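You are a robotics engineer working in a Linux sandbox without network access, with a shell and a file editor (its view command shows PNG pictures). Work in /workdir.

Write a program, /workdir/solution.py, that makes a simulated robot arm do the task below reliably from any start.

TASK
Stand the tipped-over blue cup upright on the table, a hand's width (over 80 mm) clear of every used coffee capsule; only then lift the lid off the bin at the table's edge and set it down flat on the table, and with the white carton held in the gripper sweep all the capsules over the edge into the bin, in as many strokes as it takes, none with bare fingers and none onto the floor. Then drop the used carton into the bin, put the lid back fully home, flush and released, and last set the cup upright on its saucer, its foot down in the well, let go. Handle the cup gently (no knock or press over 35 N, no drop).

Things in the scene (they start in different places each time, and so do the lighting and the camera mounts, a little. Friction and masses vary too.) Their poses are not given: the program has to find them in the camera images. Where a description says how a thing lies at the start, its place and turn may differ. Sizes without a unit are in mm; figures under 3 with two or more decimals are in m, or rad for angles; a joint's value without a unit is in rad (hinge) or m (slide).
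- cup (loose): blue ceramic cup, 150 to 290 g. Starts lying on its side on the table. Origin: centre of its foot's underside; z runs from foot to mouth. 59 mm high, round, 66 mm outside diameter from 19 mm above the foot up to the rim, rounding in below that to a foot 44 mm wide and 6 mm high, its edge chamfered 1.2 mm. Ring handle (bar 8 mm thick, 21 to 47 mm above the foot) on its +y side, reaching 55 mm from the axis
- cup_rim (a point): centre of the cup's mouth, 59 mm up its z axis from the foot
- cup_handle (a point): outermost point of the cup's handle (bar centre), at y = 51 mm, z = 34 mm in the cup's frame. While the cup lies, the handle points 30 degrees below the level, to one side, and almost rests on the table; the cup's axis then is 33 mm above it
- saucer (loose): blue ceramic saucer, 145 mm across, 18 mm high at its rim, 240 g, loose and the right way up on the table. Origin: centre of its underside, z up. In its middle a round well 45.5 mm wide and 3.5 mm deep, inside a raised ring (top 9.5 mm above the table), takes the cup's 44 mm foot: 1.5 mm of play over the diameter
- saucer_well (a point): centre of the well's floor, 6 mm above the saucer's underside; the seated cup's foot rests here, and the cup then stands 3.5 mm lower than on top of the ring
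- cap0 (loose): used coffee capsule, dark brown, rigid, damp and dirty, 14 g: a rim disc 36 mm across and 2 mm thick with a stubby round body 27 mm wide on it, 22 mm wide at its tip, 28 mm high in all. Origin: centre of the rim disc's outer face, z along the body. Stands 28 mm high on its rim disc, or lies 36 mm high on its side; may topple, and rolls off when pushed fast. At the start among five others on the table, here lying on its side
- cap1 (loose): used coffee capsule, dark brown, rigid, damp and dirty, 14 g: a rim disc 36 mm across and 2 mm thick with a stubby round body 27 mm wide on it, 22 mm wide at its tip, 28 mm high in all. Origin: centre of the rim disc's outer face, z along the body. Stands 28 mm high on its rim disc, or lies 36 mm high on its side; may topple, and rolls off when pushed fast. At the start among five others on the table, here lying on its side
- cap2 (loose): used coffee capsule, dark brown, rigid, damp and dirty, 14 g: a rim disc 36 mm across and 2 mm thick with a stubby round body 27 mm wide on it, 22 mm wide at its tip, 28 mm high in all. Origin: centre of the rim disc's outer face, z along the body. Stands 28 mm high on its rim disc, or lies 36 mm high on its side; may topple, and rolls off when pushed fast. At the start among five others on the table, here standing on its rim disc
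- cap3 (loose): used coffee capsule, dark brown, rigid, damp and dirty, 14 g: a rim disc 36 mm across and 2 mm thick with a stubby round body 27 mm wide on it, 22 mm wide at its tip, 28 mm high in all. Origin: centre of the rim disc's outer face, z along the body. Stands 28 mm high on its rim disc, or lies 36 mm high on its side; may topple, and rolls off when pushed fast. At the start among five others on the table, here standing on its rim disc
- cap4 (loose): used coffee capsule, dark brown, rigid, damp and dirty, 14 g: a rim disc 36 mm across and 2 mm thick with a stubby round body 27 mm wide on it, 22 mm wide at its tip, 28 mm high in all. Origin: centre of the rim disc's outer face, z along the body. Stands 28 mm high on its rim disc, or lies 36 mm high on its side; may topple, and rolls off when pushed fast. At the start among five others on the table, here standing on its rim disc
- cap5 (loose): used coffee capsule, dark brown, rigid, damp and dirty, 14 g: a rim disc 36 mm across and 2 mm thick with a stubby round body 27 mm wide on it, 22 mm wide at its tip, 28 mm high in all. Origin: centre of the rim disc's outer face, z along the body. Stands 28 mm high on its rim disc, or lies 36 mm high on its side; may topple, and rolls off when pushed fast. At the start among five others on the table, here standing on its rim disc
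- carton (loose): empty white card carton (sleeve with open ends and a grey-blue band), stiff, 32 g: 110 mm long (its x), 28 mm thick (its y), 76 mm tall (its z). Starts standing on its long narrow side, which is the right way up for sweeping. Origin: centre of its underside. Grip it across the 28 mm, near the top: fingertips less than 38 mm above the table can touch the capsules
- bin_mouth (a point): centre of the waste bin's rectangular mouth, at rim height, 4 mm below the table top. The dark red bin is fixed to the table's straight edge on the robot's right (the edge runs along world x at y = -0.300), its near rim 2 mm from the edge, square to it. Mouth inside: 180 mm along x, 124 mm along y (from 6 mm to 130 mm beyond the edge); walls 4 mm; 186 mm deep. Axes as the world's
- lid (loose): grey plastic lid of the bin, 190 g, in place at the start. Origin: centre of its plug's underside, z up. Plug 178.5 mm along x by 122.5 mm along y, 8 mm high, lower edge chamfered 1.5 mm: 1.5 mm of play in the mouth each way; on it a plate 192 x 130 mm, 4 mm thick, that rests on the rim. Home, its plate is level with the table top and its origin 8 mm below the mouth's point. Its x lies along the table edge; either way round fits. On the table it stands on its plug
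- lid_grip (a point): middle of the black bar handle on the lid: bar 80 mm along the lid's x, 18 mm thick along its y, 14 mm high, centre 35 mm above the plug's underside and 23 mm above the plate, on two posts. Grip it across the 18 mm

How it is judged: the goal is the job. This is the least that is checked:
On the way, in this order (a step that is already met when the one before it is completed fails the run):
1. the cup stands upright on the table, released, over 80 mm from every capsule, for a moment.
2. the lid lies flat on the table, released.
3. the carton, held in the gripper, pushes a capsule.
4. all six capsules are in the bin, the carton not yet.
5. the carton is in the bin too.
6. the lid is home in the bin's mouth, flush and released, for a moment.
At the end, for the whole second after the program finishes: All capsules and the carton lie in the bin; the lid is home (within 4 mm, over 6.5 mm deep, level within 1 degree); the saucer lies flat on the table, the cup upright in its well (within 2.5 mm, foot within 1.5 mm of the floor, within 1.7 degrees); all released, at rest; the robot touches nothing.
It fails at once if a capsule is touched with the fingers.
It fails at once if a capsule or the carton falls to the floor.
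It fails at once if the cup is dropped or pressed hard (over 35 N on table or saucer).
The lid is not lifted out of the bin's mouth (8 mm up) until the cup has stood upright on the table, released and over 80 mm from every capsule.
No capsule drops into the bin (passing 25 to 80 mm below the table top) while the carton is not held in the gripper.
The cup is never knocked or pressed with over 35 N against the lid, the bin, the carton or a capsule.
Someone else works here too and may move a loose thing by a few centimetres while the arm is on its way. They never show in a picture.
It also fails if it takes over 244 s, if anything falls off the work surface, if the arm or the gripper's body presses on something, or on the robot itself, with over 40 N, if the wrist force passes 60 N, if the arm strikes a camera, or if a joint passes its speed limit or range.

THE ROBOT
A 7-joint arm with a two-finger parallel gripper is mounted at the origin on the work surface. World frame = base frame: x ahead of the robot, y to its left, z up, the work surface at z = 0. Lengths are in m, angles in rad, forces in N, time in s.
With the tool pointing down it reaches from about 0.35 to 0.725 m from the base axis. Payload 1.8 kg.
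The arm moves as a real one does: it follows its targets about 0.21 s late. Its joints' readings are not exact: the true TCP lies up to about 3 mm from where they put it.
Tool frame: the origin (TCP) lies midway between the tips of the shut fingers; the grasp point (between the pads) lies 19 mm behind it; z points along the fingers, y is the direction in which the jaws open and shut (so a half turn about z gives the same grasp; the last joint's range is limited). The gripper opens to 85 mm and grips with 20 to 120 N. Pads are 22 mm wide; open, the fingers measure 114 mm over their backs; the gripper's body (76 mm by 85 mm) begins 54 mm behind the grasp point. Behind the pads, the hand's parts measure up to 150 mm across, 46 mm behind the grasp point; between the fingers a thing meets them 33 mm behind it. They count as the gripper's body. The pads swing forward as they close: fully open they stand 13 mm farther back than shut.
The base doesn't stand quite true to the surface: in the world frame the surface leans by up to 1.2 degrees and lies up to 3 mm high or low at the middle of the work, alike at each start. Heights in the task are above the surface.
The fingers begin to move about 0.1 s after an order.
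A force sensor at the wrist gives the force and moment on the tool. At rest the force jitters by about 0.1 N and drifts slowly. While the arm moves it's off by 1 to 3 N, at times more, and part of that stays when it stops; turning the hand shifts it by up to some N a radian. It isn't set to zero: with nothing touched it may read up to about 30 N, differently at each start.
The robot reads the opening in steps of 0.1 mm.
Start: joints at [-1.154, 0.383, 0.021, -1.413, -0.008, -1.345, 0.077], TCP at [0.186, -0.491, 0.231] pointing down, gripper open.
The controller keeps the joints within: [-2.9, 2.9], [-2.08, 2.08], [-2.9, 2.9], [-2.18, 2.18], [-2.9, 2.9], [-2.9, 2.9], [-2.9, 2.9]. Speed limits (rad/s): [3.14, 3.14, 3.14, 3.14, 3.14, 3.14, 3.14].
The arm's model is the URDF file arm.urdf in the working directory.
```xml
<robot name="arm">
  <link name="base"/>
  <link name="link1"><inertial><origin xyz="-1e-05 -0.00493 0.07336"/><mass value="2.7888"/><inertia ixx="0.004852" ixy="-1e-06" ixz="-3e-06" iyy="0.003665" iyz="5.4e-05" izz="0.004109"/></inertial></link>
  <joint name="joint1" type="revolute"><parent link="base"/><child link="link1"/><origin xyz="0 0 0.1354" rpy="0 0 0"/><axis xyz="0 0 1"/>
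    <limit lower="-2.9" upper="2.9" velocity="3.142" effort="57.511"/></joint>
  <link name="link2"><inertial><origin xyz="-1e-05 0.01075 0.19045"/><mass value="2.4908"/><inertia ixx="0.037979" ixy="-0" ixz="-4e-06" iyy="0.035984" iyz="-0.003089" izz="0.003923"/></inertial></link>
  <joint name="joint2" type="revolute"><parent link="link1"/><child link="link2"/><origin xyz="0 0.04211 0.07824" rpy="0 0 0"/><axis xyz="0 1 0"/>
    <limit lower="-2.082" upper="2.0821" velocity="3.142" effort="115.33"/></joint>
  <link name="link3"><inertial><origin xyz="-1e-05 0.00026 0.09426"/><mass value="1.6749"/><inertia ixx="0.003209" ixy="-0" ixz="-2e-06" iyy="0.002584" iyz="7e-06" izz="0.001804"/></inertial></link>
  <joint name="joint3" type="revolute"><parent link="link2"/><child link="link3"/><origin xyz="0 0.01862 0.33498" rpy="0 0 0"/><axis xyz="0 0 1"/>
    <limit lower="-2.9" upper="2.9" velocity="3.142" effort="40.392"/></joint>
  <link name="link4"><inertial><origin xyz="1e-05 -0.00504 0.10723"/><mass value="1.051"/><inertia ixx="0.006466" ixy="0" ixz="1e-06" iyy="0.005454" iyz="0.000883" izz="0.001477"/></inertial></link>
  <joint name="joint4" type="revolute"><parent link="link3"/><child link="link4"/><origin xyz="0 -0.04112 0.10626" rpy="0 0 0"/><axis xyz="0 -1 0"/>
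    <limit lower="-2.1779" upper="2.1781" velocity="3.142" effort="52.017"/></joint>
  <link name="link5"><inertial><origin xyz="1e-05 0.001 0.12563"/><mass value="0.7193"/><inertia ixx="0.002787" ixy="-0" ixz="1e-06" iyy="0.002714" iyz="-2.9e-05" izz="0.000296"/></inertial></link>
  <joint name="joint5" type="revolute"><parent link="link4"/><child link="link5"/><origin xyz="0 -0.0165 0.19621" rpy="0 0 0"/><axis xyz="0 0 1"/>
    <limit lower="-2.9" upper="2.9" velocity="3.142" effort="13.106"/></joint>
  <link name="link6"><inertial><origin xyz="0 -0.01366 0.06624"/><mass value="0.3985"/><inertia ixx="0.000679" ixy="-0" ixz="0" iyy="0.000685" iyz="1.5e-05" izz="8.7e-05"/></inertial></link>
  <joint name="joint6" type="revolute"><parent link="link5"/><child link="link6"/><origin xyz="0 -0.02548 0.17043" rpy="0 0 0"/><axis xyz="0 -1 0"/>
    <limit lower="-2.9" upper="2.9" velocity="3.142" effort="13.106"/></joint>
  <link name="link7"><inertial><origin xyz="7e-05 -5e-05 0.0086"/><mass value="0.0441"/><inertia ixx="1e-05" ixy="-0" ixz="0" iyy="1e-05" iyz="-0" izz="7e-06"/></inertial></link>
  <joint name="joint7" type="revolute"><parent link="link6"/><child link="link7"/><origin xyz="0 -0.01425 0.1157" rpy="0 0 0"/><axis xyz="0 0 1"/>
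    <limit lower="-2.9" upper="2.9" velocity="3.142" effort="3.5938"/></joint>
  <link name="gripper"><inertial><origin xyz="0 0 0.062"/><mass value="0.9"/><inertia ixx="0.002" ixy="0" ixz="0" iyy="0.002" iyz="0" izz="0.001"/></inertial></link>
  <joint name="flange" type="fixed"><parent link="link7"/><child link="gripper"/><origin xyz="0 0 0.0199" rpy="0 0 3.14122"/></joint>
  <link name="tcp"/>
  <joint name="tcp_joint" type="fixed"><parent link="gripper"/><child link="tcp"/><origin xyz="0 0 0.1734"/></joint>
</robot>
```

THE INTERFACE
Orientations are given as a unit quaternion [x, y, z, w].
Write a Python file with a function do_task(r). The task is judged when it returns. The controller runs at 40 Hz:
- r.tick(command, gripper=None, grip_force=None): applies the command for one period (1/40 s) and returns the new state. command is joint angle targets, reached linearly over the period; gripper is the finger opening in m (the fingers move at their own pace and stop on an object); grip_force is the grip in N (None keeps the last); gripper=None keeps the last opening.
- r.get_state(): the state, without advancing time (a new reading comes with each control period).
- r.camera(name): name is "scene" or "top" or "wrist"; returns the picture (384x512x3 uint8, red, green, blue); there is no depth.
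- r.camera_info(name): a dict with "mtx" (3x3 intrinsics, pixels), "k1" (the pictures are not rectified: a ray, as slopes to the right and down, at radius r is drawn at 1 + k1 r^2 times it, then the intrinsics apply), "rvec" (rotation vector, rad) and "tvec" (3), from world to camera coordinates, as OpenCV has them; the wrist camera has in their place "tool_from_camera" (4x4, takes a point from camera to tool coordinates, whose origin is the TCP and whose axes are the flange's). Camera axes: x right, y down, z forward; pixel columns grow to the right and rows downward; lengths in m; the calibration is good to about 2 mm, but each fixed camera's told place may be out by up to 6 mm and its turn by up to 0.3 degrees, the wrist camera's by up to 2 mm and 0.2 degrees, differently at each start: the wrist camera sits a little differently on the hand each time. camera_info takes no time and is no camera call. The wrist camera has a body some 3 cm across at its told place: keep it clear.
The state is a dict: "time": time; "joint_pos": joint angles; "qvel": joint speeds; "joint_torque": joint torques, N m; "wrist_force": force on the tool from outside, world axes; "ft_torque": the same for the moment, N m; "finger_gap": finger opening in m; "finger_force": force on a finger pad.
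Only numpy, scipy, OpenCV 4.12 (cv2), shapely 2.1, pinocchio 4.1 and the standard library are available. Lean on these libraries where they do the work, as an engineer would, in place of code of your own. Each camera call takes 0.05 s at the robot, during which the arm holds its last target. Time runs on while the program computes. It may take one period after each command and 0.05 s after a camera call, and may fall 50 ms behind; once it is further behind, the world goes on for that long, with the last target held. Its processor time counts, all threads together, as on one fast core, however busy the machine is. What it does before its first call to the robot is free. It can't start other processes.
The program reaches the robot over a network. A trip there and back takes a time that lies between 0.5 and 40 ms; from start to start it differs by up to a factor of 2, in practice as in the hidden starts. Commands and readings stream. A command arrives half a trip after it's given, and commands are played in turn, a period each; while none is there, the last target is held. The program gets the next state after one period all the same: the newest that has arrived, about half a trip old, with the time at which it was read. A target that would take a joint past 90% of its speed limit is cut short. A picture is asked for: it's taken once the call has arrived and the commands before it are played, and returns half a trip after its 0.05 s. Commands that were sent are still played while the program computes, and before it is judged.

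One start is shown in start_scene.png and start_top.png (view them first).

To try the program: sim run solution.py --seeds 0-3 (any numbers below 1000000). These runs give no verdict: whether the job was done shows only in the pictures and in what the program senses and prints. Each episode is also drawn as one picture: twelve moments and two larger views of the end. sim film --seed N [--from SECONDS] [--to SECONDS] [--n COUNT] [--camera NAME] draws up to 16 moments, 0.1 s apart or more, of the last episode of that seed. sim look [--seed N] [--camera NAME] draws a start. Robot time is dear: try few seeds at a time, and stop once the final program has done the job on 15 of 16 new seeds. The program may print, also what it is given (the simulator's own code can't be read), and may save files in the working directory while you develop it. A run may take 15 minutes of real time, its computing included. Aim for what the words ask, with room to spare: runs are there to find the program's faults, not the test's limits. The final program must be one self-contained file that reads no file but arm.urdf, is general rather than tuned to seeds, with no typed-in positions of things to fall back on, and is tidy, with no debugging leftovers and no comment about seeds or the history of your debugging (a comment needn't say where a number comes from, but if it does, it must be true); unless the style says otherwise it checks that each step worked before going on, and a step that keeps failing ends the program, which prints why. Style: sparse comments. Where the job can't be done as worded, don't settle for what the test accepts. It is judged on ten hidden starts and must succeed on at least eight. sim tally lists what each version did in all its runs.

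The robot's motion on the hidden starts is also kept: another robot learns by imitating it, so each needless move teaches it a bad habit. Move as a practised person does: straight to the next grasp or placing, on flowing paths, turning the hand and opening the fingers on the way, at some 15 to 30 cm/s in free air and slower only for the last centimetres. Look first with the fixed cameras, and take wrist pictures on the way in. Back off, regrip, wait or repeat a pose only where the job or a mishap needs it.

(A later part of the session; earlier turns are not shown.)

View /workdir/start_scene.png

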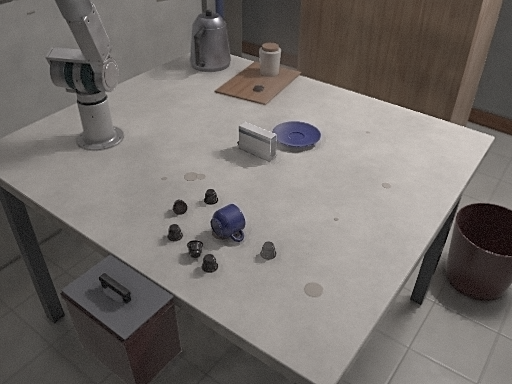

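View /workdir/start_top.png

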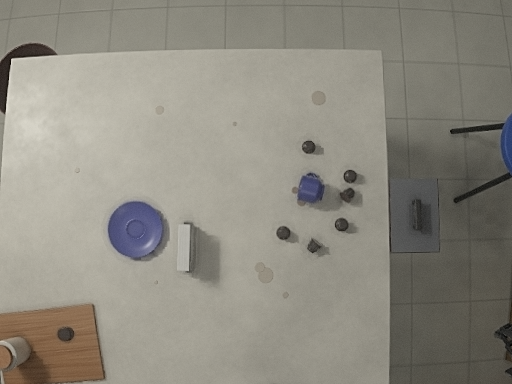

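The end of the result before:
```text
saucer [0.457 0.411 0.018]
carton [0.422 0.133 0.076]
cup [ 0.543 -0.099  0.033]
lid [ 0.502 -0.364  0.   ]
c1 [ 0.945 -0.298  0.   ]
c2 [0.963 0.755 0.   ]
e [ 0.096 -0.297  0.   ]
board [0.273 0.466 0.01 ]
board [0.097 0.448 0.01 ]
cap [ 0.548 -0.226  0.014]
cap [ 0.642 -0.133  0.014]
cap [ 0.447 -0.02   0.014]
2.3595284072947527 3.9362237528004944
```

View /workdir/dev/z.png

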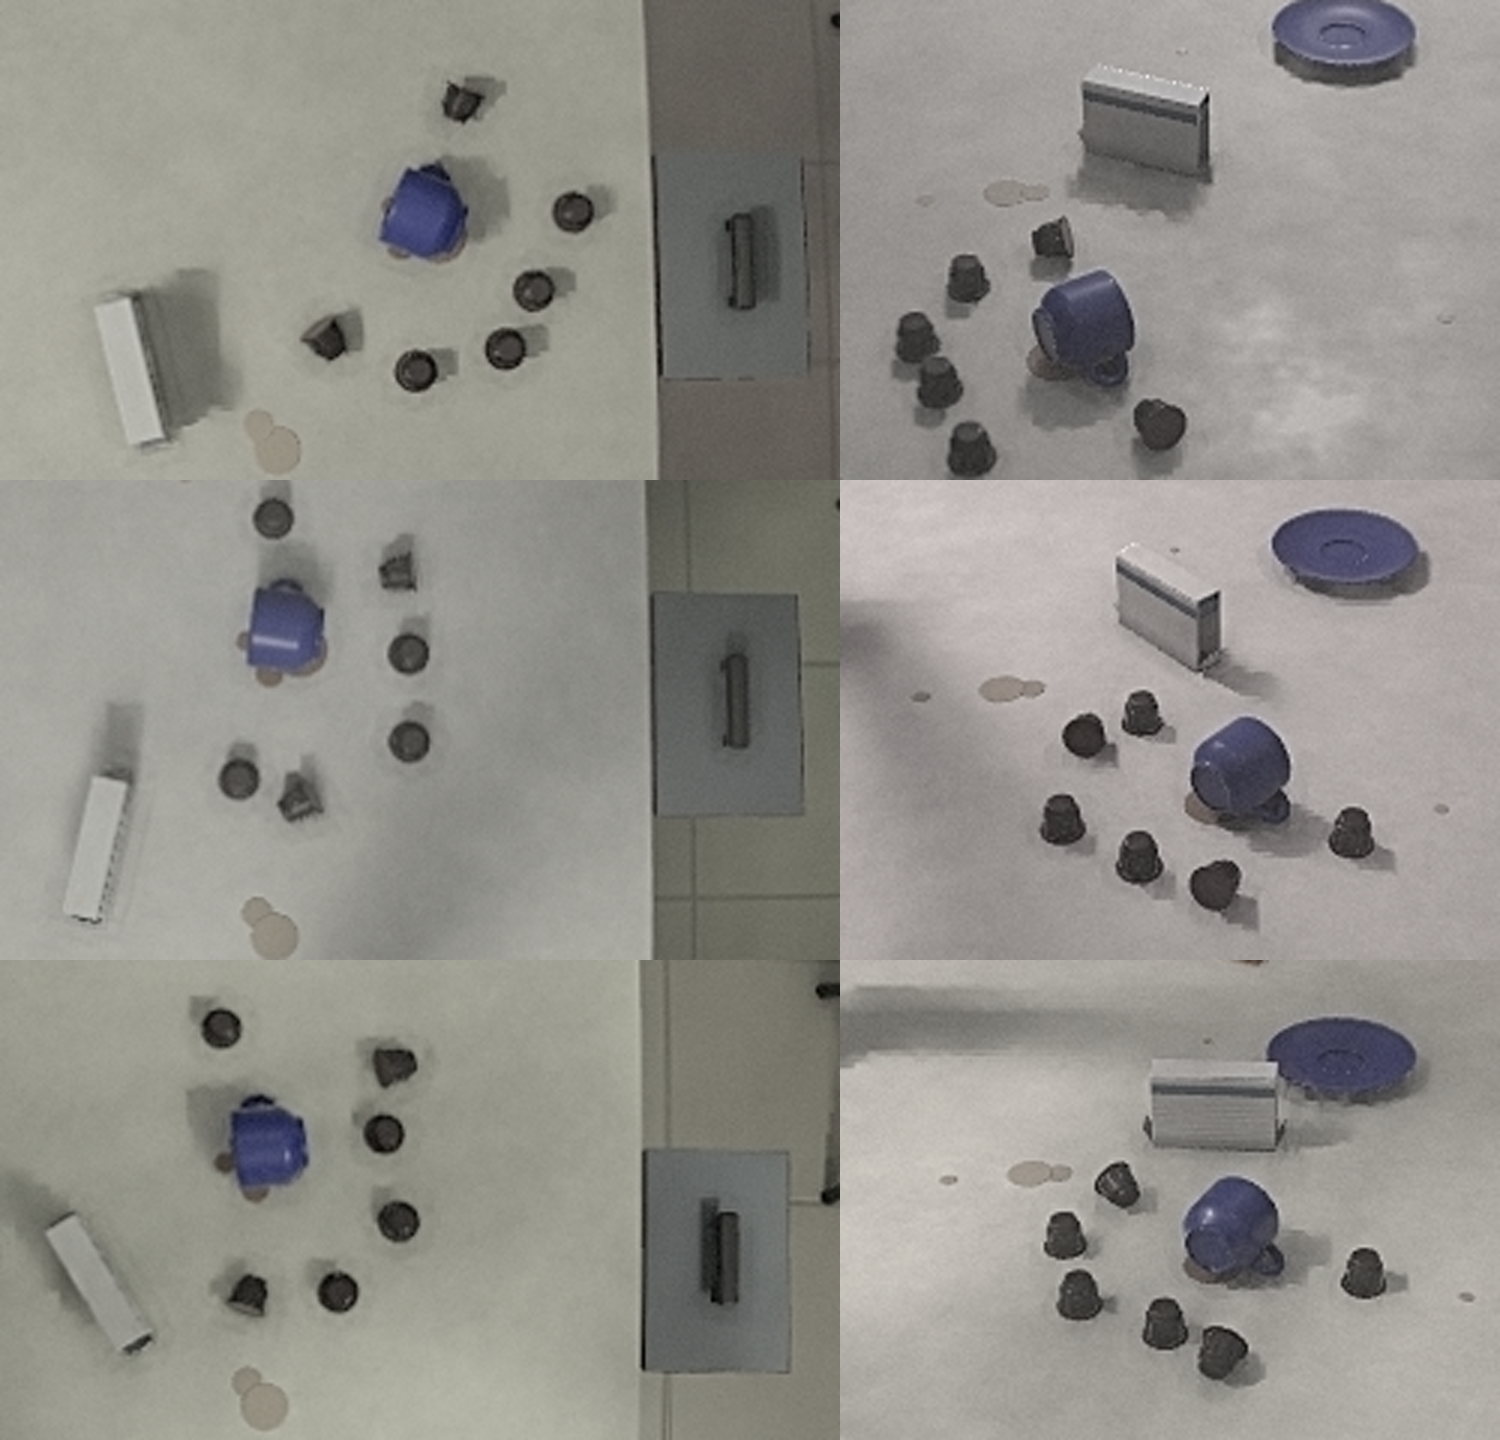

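```bash
cd /workdir; cat > dev/ident.py <<'E'
import numpy as np, cv2, pickle, pinocchio as pin
from scipy.spatial.transform import Rotation as Ro
m=pin.buildModelFromUrdf("arm.urdf");D=m.createData();F=m.getFrameId("tcp")
def fk(q):
    pin.framesForwardKinematics(m,D,q);return D.oMf[F].translation.copy(),D.oMf[F].rotation.copy()
def ik(p,R,q):
    q=q.copy()
    for _ in range(6):
        a,B=fk(q);e=np.r_[p-a,pin.log3(R@B.T)]
        J=pin.computeFrameJacobian(m,D,q,F,pin.LOCAL_WORLD_ALIGNED)
        P=J.T@np.linalg.inv(J@J.T+1e-6*np.eye(6));n=np.zeros(7);n[2]=-q[2]*.02
        q+=P@e+(np.eye(7)-P@J)@n
    return q
def down(y): return Ro.from_euler("z",y).as_matrix()@np.diag([1,-1,-1.])
def do_task(r):
    log=[];pics=[];touch=[]
    s=r.get_state();q=s["joint_pos"].copy();print(fk(q))
    def tick(qq,g=None):
        nonlocal q,s
        q=qq;s=r.tick(q,g);log.append((q.copy(),s));return s
    def snap(tag,cam="wrist"):
        a=r.get_state();im=r.camera(cam);pics.append(dict(tag=tag,im=im,a=a,b=r.get_state(),n=len(log),cam=cam))
    def move(p,R,v=.25,g=None,shots=()):
        a,A=fk(q);w=pin.log3(R@A.T);T=max(np.linalg.norm(p-a)/v,np.linalg.norm(w)/1.0,.3)*1.5;N=int(T*40)
        for i in range(1,N+1):
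            u=i/N;u=u*u*(3-2*u);tick(ik(a+(p-a)*u,pin.exp3(w*u)@A,q),g)
            if i in [int(N*x) for x in shots]: snap("mov")
    def wait(n):
        for _ in range(n):tick(q)
    wait(20)
    q1=q.copy();q1[0]+=.02;q1[5]+=.02;tick(q1);wait(30)
    A=np.array
    move(A([.47,-.366,.16]),down(0));wait(20);snap("lid");snap("top","top");snap("scene","scene")
    move(A([.50,-.366,.07]),down(0),shots=(.5,));wait(20);snap("lid")
    move(A([.50,-.2,.2]),down(-.5))
    Rc=down(-1.57-.35)@Ro.from_euler("y",.68).as_matrix()
    for d in(.17,.09):
        move(A([.543,-.099,.033])-Rc[:,2]*d,Rc,shots=(.7,));wait(20);snap("cup")
    move(A([.5,0,.2]),down(0))
    for z in(.2,.12):
        move(A([.422,.133,z]),down(.2),shots=(.7,));wait(20);snap("carton")
    move(A([.44,.2,.2]),down(.4))
    for z in(.2,.1):
        move(A([.43,.39,z]),down(.7),shots=(.7,));wait(20);snap("saucer")
    for x,y,yaw in[(.45,.28,.5),(.62,.3,.5),(.68,.08,0),(.55,.08,0),(.55,.08,1.5),(.68,-.22,0),(.42,-.25,0),(.33,-.15,0),(.33,.25,.5)]:
        a,B=fk(q);move(A([a[0],a[1],.13]),B,g=0.)
        move(A([x,y,.13]),down(yaw));move(A([x,y,.016]),down(yaw));wait(15)
        f0=np.mean([l[1]["wrist_force"] for l in log[-5:]],0);z=.016;n0=len(log)
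        while s["wrist_force"][2]-f0[2]<4 and z>-.02:
            z-=.008/40;tick(ik(A([x,y,z]),down(yaw),q))
        print(x,y,yaw,"cmd",round(z,4),"meas",fk(s["joint_pos"])[0].round(4),(s["wrist_force"]-f0).round(1),end=" ")
        zz=fk(s["joint_pos"])[0][2]
        if not touch: wait(15)
        else:
            tick(ik(A([x,y,z+.0012]),down(yaw),q));wait(15)
        print(fk(s["joint_pos"])[0].round(4),(s["wrist_force"]-f0).round(1));touch.append((n0,len(log),f0))
    a,B=fk(q);move(A([a[0],a[1],.1]),B)
    pickle.dump(dict(log=log,pics=pics,touch=touch,info={n:r.camera_info(n) for n in("top","scene","wrist")}),open("data/ident.pkl","wb"))
E
sim run dev/ident.py --seeds 0-0; cat > dev/an.py <<'E'
import sys;sys.path.insert(0,"dev")
from ident import *
d=pickle.load(open("data/ident.pkl","rb"));L=d["log"]
np.set_printoptions(linewidth=200,precision=4,suppress=True)
for i in list(range(0,20,4))+list(range(20,51)):print(i,round(L[i][1]["time"],3),L[i][1]["joint_pos"]-L[0][0],L[i][1]["wrist_force"].round(1))
for p in d["pics"]:print(p["tag"],p["a"]["time"],p["b"]["time"],L[p["n"]][1]["time"],(fk(p["b"]["joint_pos"])[0]-fk(L[p["n"]-1][0])[0])*1000, p["b"]["wrist_force"].round(1))
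for t in d["touch"][:2]:
  for i in range(t[1]-30,t[1]+2):print(i,fk(L[i][0])[0]*1000,fk(L[i][1]["joint_pos"])[0]*1000,(L[i][1]["wrist_force"]-t[2]).round(1))
ims=[p["im"][...,::-1] for p in d["pics"]];ims+=[ims[0]*0]*(-len(ims)%4)
cv2.imwrite("dev/z.png",np.vstack([np.hstack(ims[i:i+4]) for i in range(0,len(ims),4)]))
E
python3 dev/an.py
```

View /workdir/dev/z.png

```text
seed 0: ran (76.08 s)
  peaks (forces smoothed over 0.04 s; joint_speed as a share of its limit): {'wrist_N': 12.08, 'joint_speed': 0.5}
  printed:
    (array([ 0.19031594, -0.48828464,  0.22766296]), array([[ 0.35698623, -0.93406909,  0.00870402],
           [-0.93405977, -0.35685538,  0.01365966],
           [-0.00965299, -0.01300639, -0.99986882]]))
    0.45 0.28 0.5 cmd 0.001 meas [0.45   0.28   0.0032] [-1.1 -0.3  5. ] [0.45   0.28   0.0031] [-3.5 -1.4 11.8]
    0.62 0.3 0.5 cmd -0.001 meas [0.62   0.3    0.0019] [0.  0.3 4.2] [0.62   0.3    0.0019] [-0.6  0.1  6.6]
    0.68 0.08 0 cmd -0.0042 meas [ 0.68    0.08   -0.0017] [-1.5  0.3  4.6] [ 0.68    0.08   -0.0018] [-2.4  0.   7.1]
    0.55 0.08 0 cmd -0.003 meas [ 0.55    0.08   -0.0006] [-1.7  0.5  5.3] [ 0.55    0.08   -0.0006] [-2.8  0.4  8.2]
    0.55 0.08 1.5 cmd -0.003 meas [ 0.55    0.08   -0.0006] [-1.8  0.3  5.5] [ 0.55    0.08   -0.0006] [-2.8  0.5  8.1]
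    0.68 -0.22 0 cmd -0.0086 meas [ 0.68   -0.22   -0.0061] [-1.7  0.9  4.2] [ 0.68   -0.22   -0.0062] [-2.5  1.3  6.3]
    0.42 -0.25 0 cmd -0.0064 meas [ 0.42   -0.25   -0.0043] [-0.5  0.4  5.1] [ 0.42   -0.25   -0.0043] [-1.3  1.4  8.3]
    0.33 -0.15 0 cmd -0.0088 meas [ 0.3448 -0.1551 -0.002 ] [-0.7  0.5  5. ] [ 0.3448 -0.1552 -0.0021] [-1.8  1.7 11.4]
    0.33 0.25 0.5 cmd 0.0016 meas [0.33   0.25   0.0038] [-0.6  0.9  6.8] [0.33   0.25   0.0037] [-0.9  1.1 10. ]
seed 0 drawn, picture: /workdir/pics/film_11_0.png
1 run
0 0.025 [ 0.     -0.     -0.      0.0001 -0.      0.     -0.    ] [ 2.4  4.1 -6.9]
4 0.125 [ 0.      0.     -0.      0.0002 -0.      0.     -0.0001] [ 2.3  4.  -6.9]
8 0.225 [ 0.      0.     -0.      0.0002  0.002   0.0001 -0.    ] [ 2.3  4.2 -7.2]
12 0.325 [ 0.0001  0.     -0.      0.0002  0.0021  0.     -0.    ] [ 2.   4.1 -7. ]
16 0.425 [ 0.0002 -0.     -0.      0.0002  0.0022  0.     -0.0003] [ 1.9  3.9 -7. ]
20 0.525 [ 0.0002  0.      0.0003  0.0002  0.0023 -0.     -0.0002] [ 2.   3.9 -7.5]
21 0.55 [ 0.0002  0.      0.0003  0.0002  0.0024 -0.0001 -0.0002] [ 2.1  3.7 -7.3]
22 0.575 [ 0.0002 -0.      0.0004  0.0002  0.0023 -0.0002 -0.0002] [ 2.   4.2 -7.6]
23 0.6 [ 0.0003  0.      0.0003  0.0002  0.0021 -0.0001 -0.0003] [ 1.8  4.  -7. ]
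24 0.625 [ 0.0012  0.     -0.0003  0.0002  0.0013  0.0015 -0.0002] [ 1.2  4.4 -7.6]
25 0.65 [ 0.0032  0.0001 -0.0009  0.0001 -0.002   0.0041 -0.0002] [ 0.9  4.5 -7. ]
26 0.675 [ 0.0053 -0.     -0.0008  0.0003 -0.0029  0.0068 -0.0002] [ 0.1  3.8 -6.5]
27 0.7 [ 0.0073 -0.0001 -0.0002  0.0002 -0.0006  0.009  -0.0002] [ 0.6  3.9 -6.9]
28 0.725 [ 0.0097  0.0001  0.0004  0.0002  0.0025  0.011  -0.0002] [ 1.7  3.3 -7.6]
29 0.75 [ 0.0126  0.0002  0.0005  0.0001  0.0045  0.0126 -0.0002] [ 1.7  4.1 -7.1]
30 0.775 [ 0.016   0.      0.0006  0.0002  0.003   0.0139 -0.0003] [ 1.3  4.7 -6.9]
31 0.8 [ 0.0194 -0.0001  0.0008  0.0002  0.      0.0151 -0.0003] [ 1.2  4.4 -7. ]
32 0.825 [ 0.0206 -0.0002  0.0013  0.0004  0.0033  0.0163 -0.0004] [ 1.9  4.  -6.1]
33 0.85 [ 0.021   0.      0.0012  0.0001  0.0081  0.0174 -0.0004] [ 3.8  4.3 -7.5]
34 0.875 [ 0.0217  0.0003  0.0013  0.      0.0052  0.0171 -0.0004] [ 2.6  5.1 -8.1]
35 0.9 [ 0.0219  0.      0.0011  0.0003  0.0018  0.0177 -0.0004] [ 2.1  4.2 -7.1]
36 0.925 [ 0.0216 -0.0003  0.0009  0.0003 -0.0012  0.0183 -0.0004] [ 1.9  3.8 -7.4]
37 0.95 [ 0.0211 -0.      0.0008  0.0002 -0.0033  0.0184 -0.0004] [ 1.   3.2 -7.2]
38 0.975 [ 0.0199  0.0002  0.001   0.0002 -0.0011  0.0189 -0.0003] [ 1.5  3.8 -7.8]
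39 1.0 [ 0.0187  0.0001  0.001   0.0001  0.0025  0.019  -0.0004] [ 3.   4.8 -7.9]
40 1.025 [ 0.0181  0.      0.001   0.0002  0.0018  0.019  -0.0004] [ 3.8  5.3 -7.5]
41 1.05 [ 0.0181  0.      0.0009  0.0002 -0.0021  0.0193 -0.0004] [ 1.6  4.1 -7.1]
42 1.075 [ 0.0178  0.      0.0009  0.0002 -0.0031  0.0195 -0.0004] [ 1.2  3.9 -7.1]
43 1.1 [ 0.0169 -0.      0.0009  0.0002 -0.0003  0.0195 -0.0004] [ 2.1  4.2 -7.3]
44 1.125 [ 0.0165  0.0001  0.0008  0.0001  0.0014  0.0194 -0.0004] [ 2.3  4.7 -7.7]
45 1.15 [ 0.017   0.0002  0.001   0.0001 -0.0012  0.0195 -0.0004] [ 2.   4.2 -7.8]
46 1.175 [ 0.0172 -0.      0.0009  0.0003 -0.0015  0.0199 -0.0004] [ 2.   3.3 -7.3]
47 1.2 [ 0.0173 -0.0001  0.0009  0.0002 -0.0002  0.0197 -0.0004] [ 2.5  5.1 -7.3]
48 1.225 [ 0.0175  0.0001  0.001   0.0002  0.0002  0.0198 -0.0004] [ 2.6  4.3 -7.2]
49 1.25 [ 0.0178  0.0002  0.001   0.0002  0.0001  0.0199 -0.0004] [ 2.2  4.1 -7.8]
50 1.275 [ 0.0181  0.      0.0009  0.0002  0.0003  0.0198 -0.0004] [ 2.2  4.3 -7.2]
lid 3.575 3.6417 3.775 [-0.2581 -0.1193 -0.042 ] [-7.4  0.2 -7.4]
top 3.6417 3.6917 3.775 [-0.2272 -0.1408 -0.0398] [-7.3  0.3 -7.4]
scene 3.6917 3.75 3.775 [-0.2206 -0.1654 -0.0157] [-7.3  0.4 -7.6]
mov 4.025 4.0833 4.1083 [-7.6461 -2.2107 30.0764] [-6.6 -1.2 -6.1]
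lid 4.8583 4.9167 4.9417 [-0.0005 -0.2625  0.4452] [-6.9  0.4 -7.2]
mov 7.7667 7.8333 7.8583 [ -8.9453 -14.2003   0.5947] [  4.4   3.  -10.6]
cup 9.0333 9.0917 9.1167 [-0.2444  0.6637 -0.2857] [  6.2  -1.2 -11.5]
mov 9.4167 9.475 9.5 [ 8.5183 21.9302 22.9805] [  7.   -1.4 -10.7]
cup 10.125 10.1833 10.2083 [-0.0511  1.4758 -0.7542] [  6.3  -0.6 -12.2]
mov 13.7833 13.8417 13.8667 [ 19.5652 -28.8269   0.2393] [-8.5 -1.8 -6.6]
carton 14.6417 14.7083 14.7333 [ 0.162  -0.3866  0.023 ] [-7.7 -1.6 -7.3]
mov 15.0333 15.0917 15.1167 [ 0.8185  0.1812 33.884 ] [-8.8 -0.2 -6.5]
carton 15.7417 15.8 15.825 [ 0.1482 -0.0048  0.4339] [-7.5 -1.1 -7.4]
mov 17.2 17.2583 17.2833 [  0.6973 -33.9958  -0.3082] [-8.6 -5.  -7.1]
saucer 18.1083 18.1667 18.1917 [ 0.276  -0.2704  0.0663] [-8.  -5.4 -7.1]
mov 18.5667 18.6333 18.6583 [ 1.224   1.3437 33.2611] [-8.6 -4.7 -7.8]
saucer 19.3333 19.3917 19.4167 [0.2078 0.134  0.4452] [-8.4 -5.4 -7.3]
881 [450.  280.    3.8] [449.9835 280.0011   5.4446] [-0.2 -0.5  0.7]
882 [450.  280.    3.6] [450.0078 280.0095   5.238 ] [ 0.3 -0.4  0.4]
883 [450.  280.    3.4] [449.9962 280.0019   5.0407] [ 0.3 -0.3  0.4]
884 [450.  280.    3.2] [450.0137 279.9881   4.8543] [ 0.3 -0.1  0.3]
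885 [450. 280.   3.] [449.9984 279.9972   4.6403] [ 0.2 -0.1  0.2]
886 [450.  280.    2.8] [449.9944 279.9985   4.4364] [-0.1 -0.3  0.3]
887 [450.  280.    2.6] [449.9968 279.9904   4.2489] [0.1 0.1 0.3]
888 [450.  280.    2.4] [450.0278 280.002    4.0589] [-0.1 -0.3  0.5]
889 [450.  280.    2.2] [450.0068 279.9973   3.8486] [ 0.1 -0.1  0.2]
890 [450. 280.   2.] [450.0148 279.9951   3.6579] [0.2 0.2 0.4]
891 [450.  280.    1.8] [450.0021 279.9841   3.43  ] [0.2 0.1 0.3]
892 [450.  280.    1.6] [450.0174 279.9785   3.2515] [ 0.4 -0.   0.2]
893 [450.  280.    1.4] [450.0289 280.0038   3.2111] [-0.1 -0.   2.8]
894 [450.  280.    1.2] [450.0228 280.0069   3.1787] [-0.6 -0.3  2.6]
895 [450. 280.   1.] [450.0109 280.0371   3.1525] [-1.1 -0.3  5. ]
896 [450. 280.   1.] [450.0092 280.0171   3.1279] [-1.5 -0.3  5.1]
897 [450. 280.   1.] [450.009  280.0224   3.1081] [-1.9 -1.   6.9]
898 [450. 280.   1.] [450.0218 280.0028   3.0945] [-1.9 -0.6  7.9]
899 [450. 280.   1.] [450.0057 280.0467   3.0821] [-2.6 -0.8  8.8]
900 [450. 280.   1.] [450.0174 280.0212   3.0695] [-2.8 -1.   9.6]
901 [450. 280.   1.] [450.0126 280.0375   3.0634] [-2.7 -1.3  9.7]
902 [450. 280.   1.] [450.0187 280.031    3.0674] [-2.8 -1.4 10.3]
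903 [450. 280.   1.] [450.0312 280.0081   3.0515] [-3.2 -1.3 10.8]
904 [450. 280.   1.] [450.0231 280.0193   3.0595] [-3.1 -1.4 10.9]
905 [450. 280.   1.] [450.0267 280.019    3.061 ] [-3.4 -1.4 11.2]
906 [450. 280.   1.] [450.0077 280.0234   3.039 ] [-3.4 -1.6 11.5]
907 [450. 280.   1.] [450.0261 280.0014   3.0546] [-3.4 -1.2 11.6]
908 [450. 280.   1.] [450.0042 280.0228   3.033 ] [-3.2 -1.4 11.5]
909 [450. 280.   1.] [450.0207 280.017    3.057 ] [-3.3 -1.5 11.7]
910 [450. 280.   1.] [450.0257 280.0419   3.0518] [-3.5 -1.4 11.8]
911 [450.     280.       1.4204] [450.0091 280.0262   3.0553] [-3.5 -1.5 11.6]
912 [450.     280.       2.6436] [450.0157 280.0278   3.0651] [-3.4 -1.5 12. ]
1095 [620.  300.    1.6] [619.9853 300.0122   3.2403] [-0.3  0.2  0.6]
1096 [620.  300.    1.4] [620.0147 299.9771   3.0344] [ 0.  -0.1  0.2]
1097 [620.  300.    1.2] [620.0005 299.9728   2.843 ] [0.3 0.  0.1]
1098 [620. 300.   1.] [620.0143 299.9884   2.657 ] [ 0.4 -0.2 -0. ]
1099 [620.  300.    0.8] [619.9958 300.       2.4284] [ 0.1 -0.5  0.2]
1100 [620.  300.    0.6] [620.0028 299.9845   2.2314] [ 0.5 -0.3 -0. ]
1101 [620.  300.    0.4] [620.0078 300.0133   2.0624] [ 0.5 -0.3  0. ]
1102 [620.  300.    0.2] [620.0043 299.9789   1.9928] [0.2 0.  1.4]
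1103 [620. 300.   0.] [619.973  299.992    1.9754] [0.1 0.1 0.8]
1104 [620.  300.   -0.2] [619.9954 300.0054   1.9569] [0.2 0.3 2.7]
1105 [620.  300.   -0.4] [619.9726 299.9911   1.9345] [0.5 0.1 1.9]
1106 [620.  300.   -0.6] [619.9922 300.0074   1.9431] [0.3 0.3 3.3]
1107 [620.  300.   -0.8] [619.9673 299.982    1.8848] [0.4 0.4 3.5]
1108 [620. 300.  -1.] [620.0057 299.9827   1.9443] [0.  0.3 4.2]
1109 [620.  300.    0.2] [619.9858 299.962    1.9013] [0.2 0.3 4.8]
1110 [620.  300.    0.2] [619.9956 299.9919   1.8919] [-0.1  0.4  5.7]
1111 [620.  300.    0.2] [620.0011 299.9827   1.8661] [-0.7 -0.1  6.4]
1112 [620.  300.    0.2] [619.9722 300.013    1.838 ] [-0.8  0.3  6.5]
1113 [620.  300.    0.2] [619.983  300.0271   1.8748] [-0.8  0.4  6.9]
1114 [620.  300.    0.2] [620.0107 299.9745   1.8693] [-0.6  0.1  6.6]
1115 [620.  300.    0.2] [620.0073 300.0058   1.8776] [-1.  -0.1  6.5]
1116 [620.  300.    0.2] [619.9986 299.9957   1.8777] [-0.7  0.2  6.8]
1117 [620.  300.    0.2] [620.0002 299.9786   1.8657] [-0.6  0.2  6.6]
1118 [620.  300.    0.2] [620.0001 299.9898   1.8648] [-0.7  0.   6.8]
1119 [620.  300.    0.2] [619.9931 299.9874   1.8674] [-0.6  0.3  6.9]
1120 [620.  300.    0.2] [619.9904 299.9918   1.8525] [-0.9  0.2  6.5]
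1121 [620.  300.    0.2] [619.9867 300.0305   1.8693] [-0.9 -0.1  6.7]
1122 [620.  300.    0.2] [620.0158 299.9991   1.886 ] [-0.9  0.2  6.4]
1123 [620.  300.    0.2] [619.9751 299.9943   1.8607] [-0.7  0.1  6.5]
1124 [620.  300.    0.2] [619.9884 300.0151   1.8689] [-0.6  0.1  6.6]
1125 [620.     300.       0.5965] [619.9856 299.9964   1.8611] [-0.9 -0.   6.5]
1126 [620.     300.       1.7511] [619.9767 300.0034   1.8438] [-1.  -0.   6.6]
```

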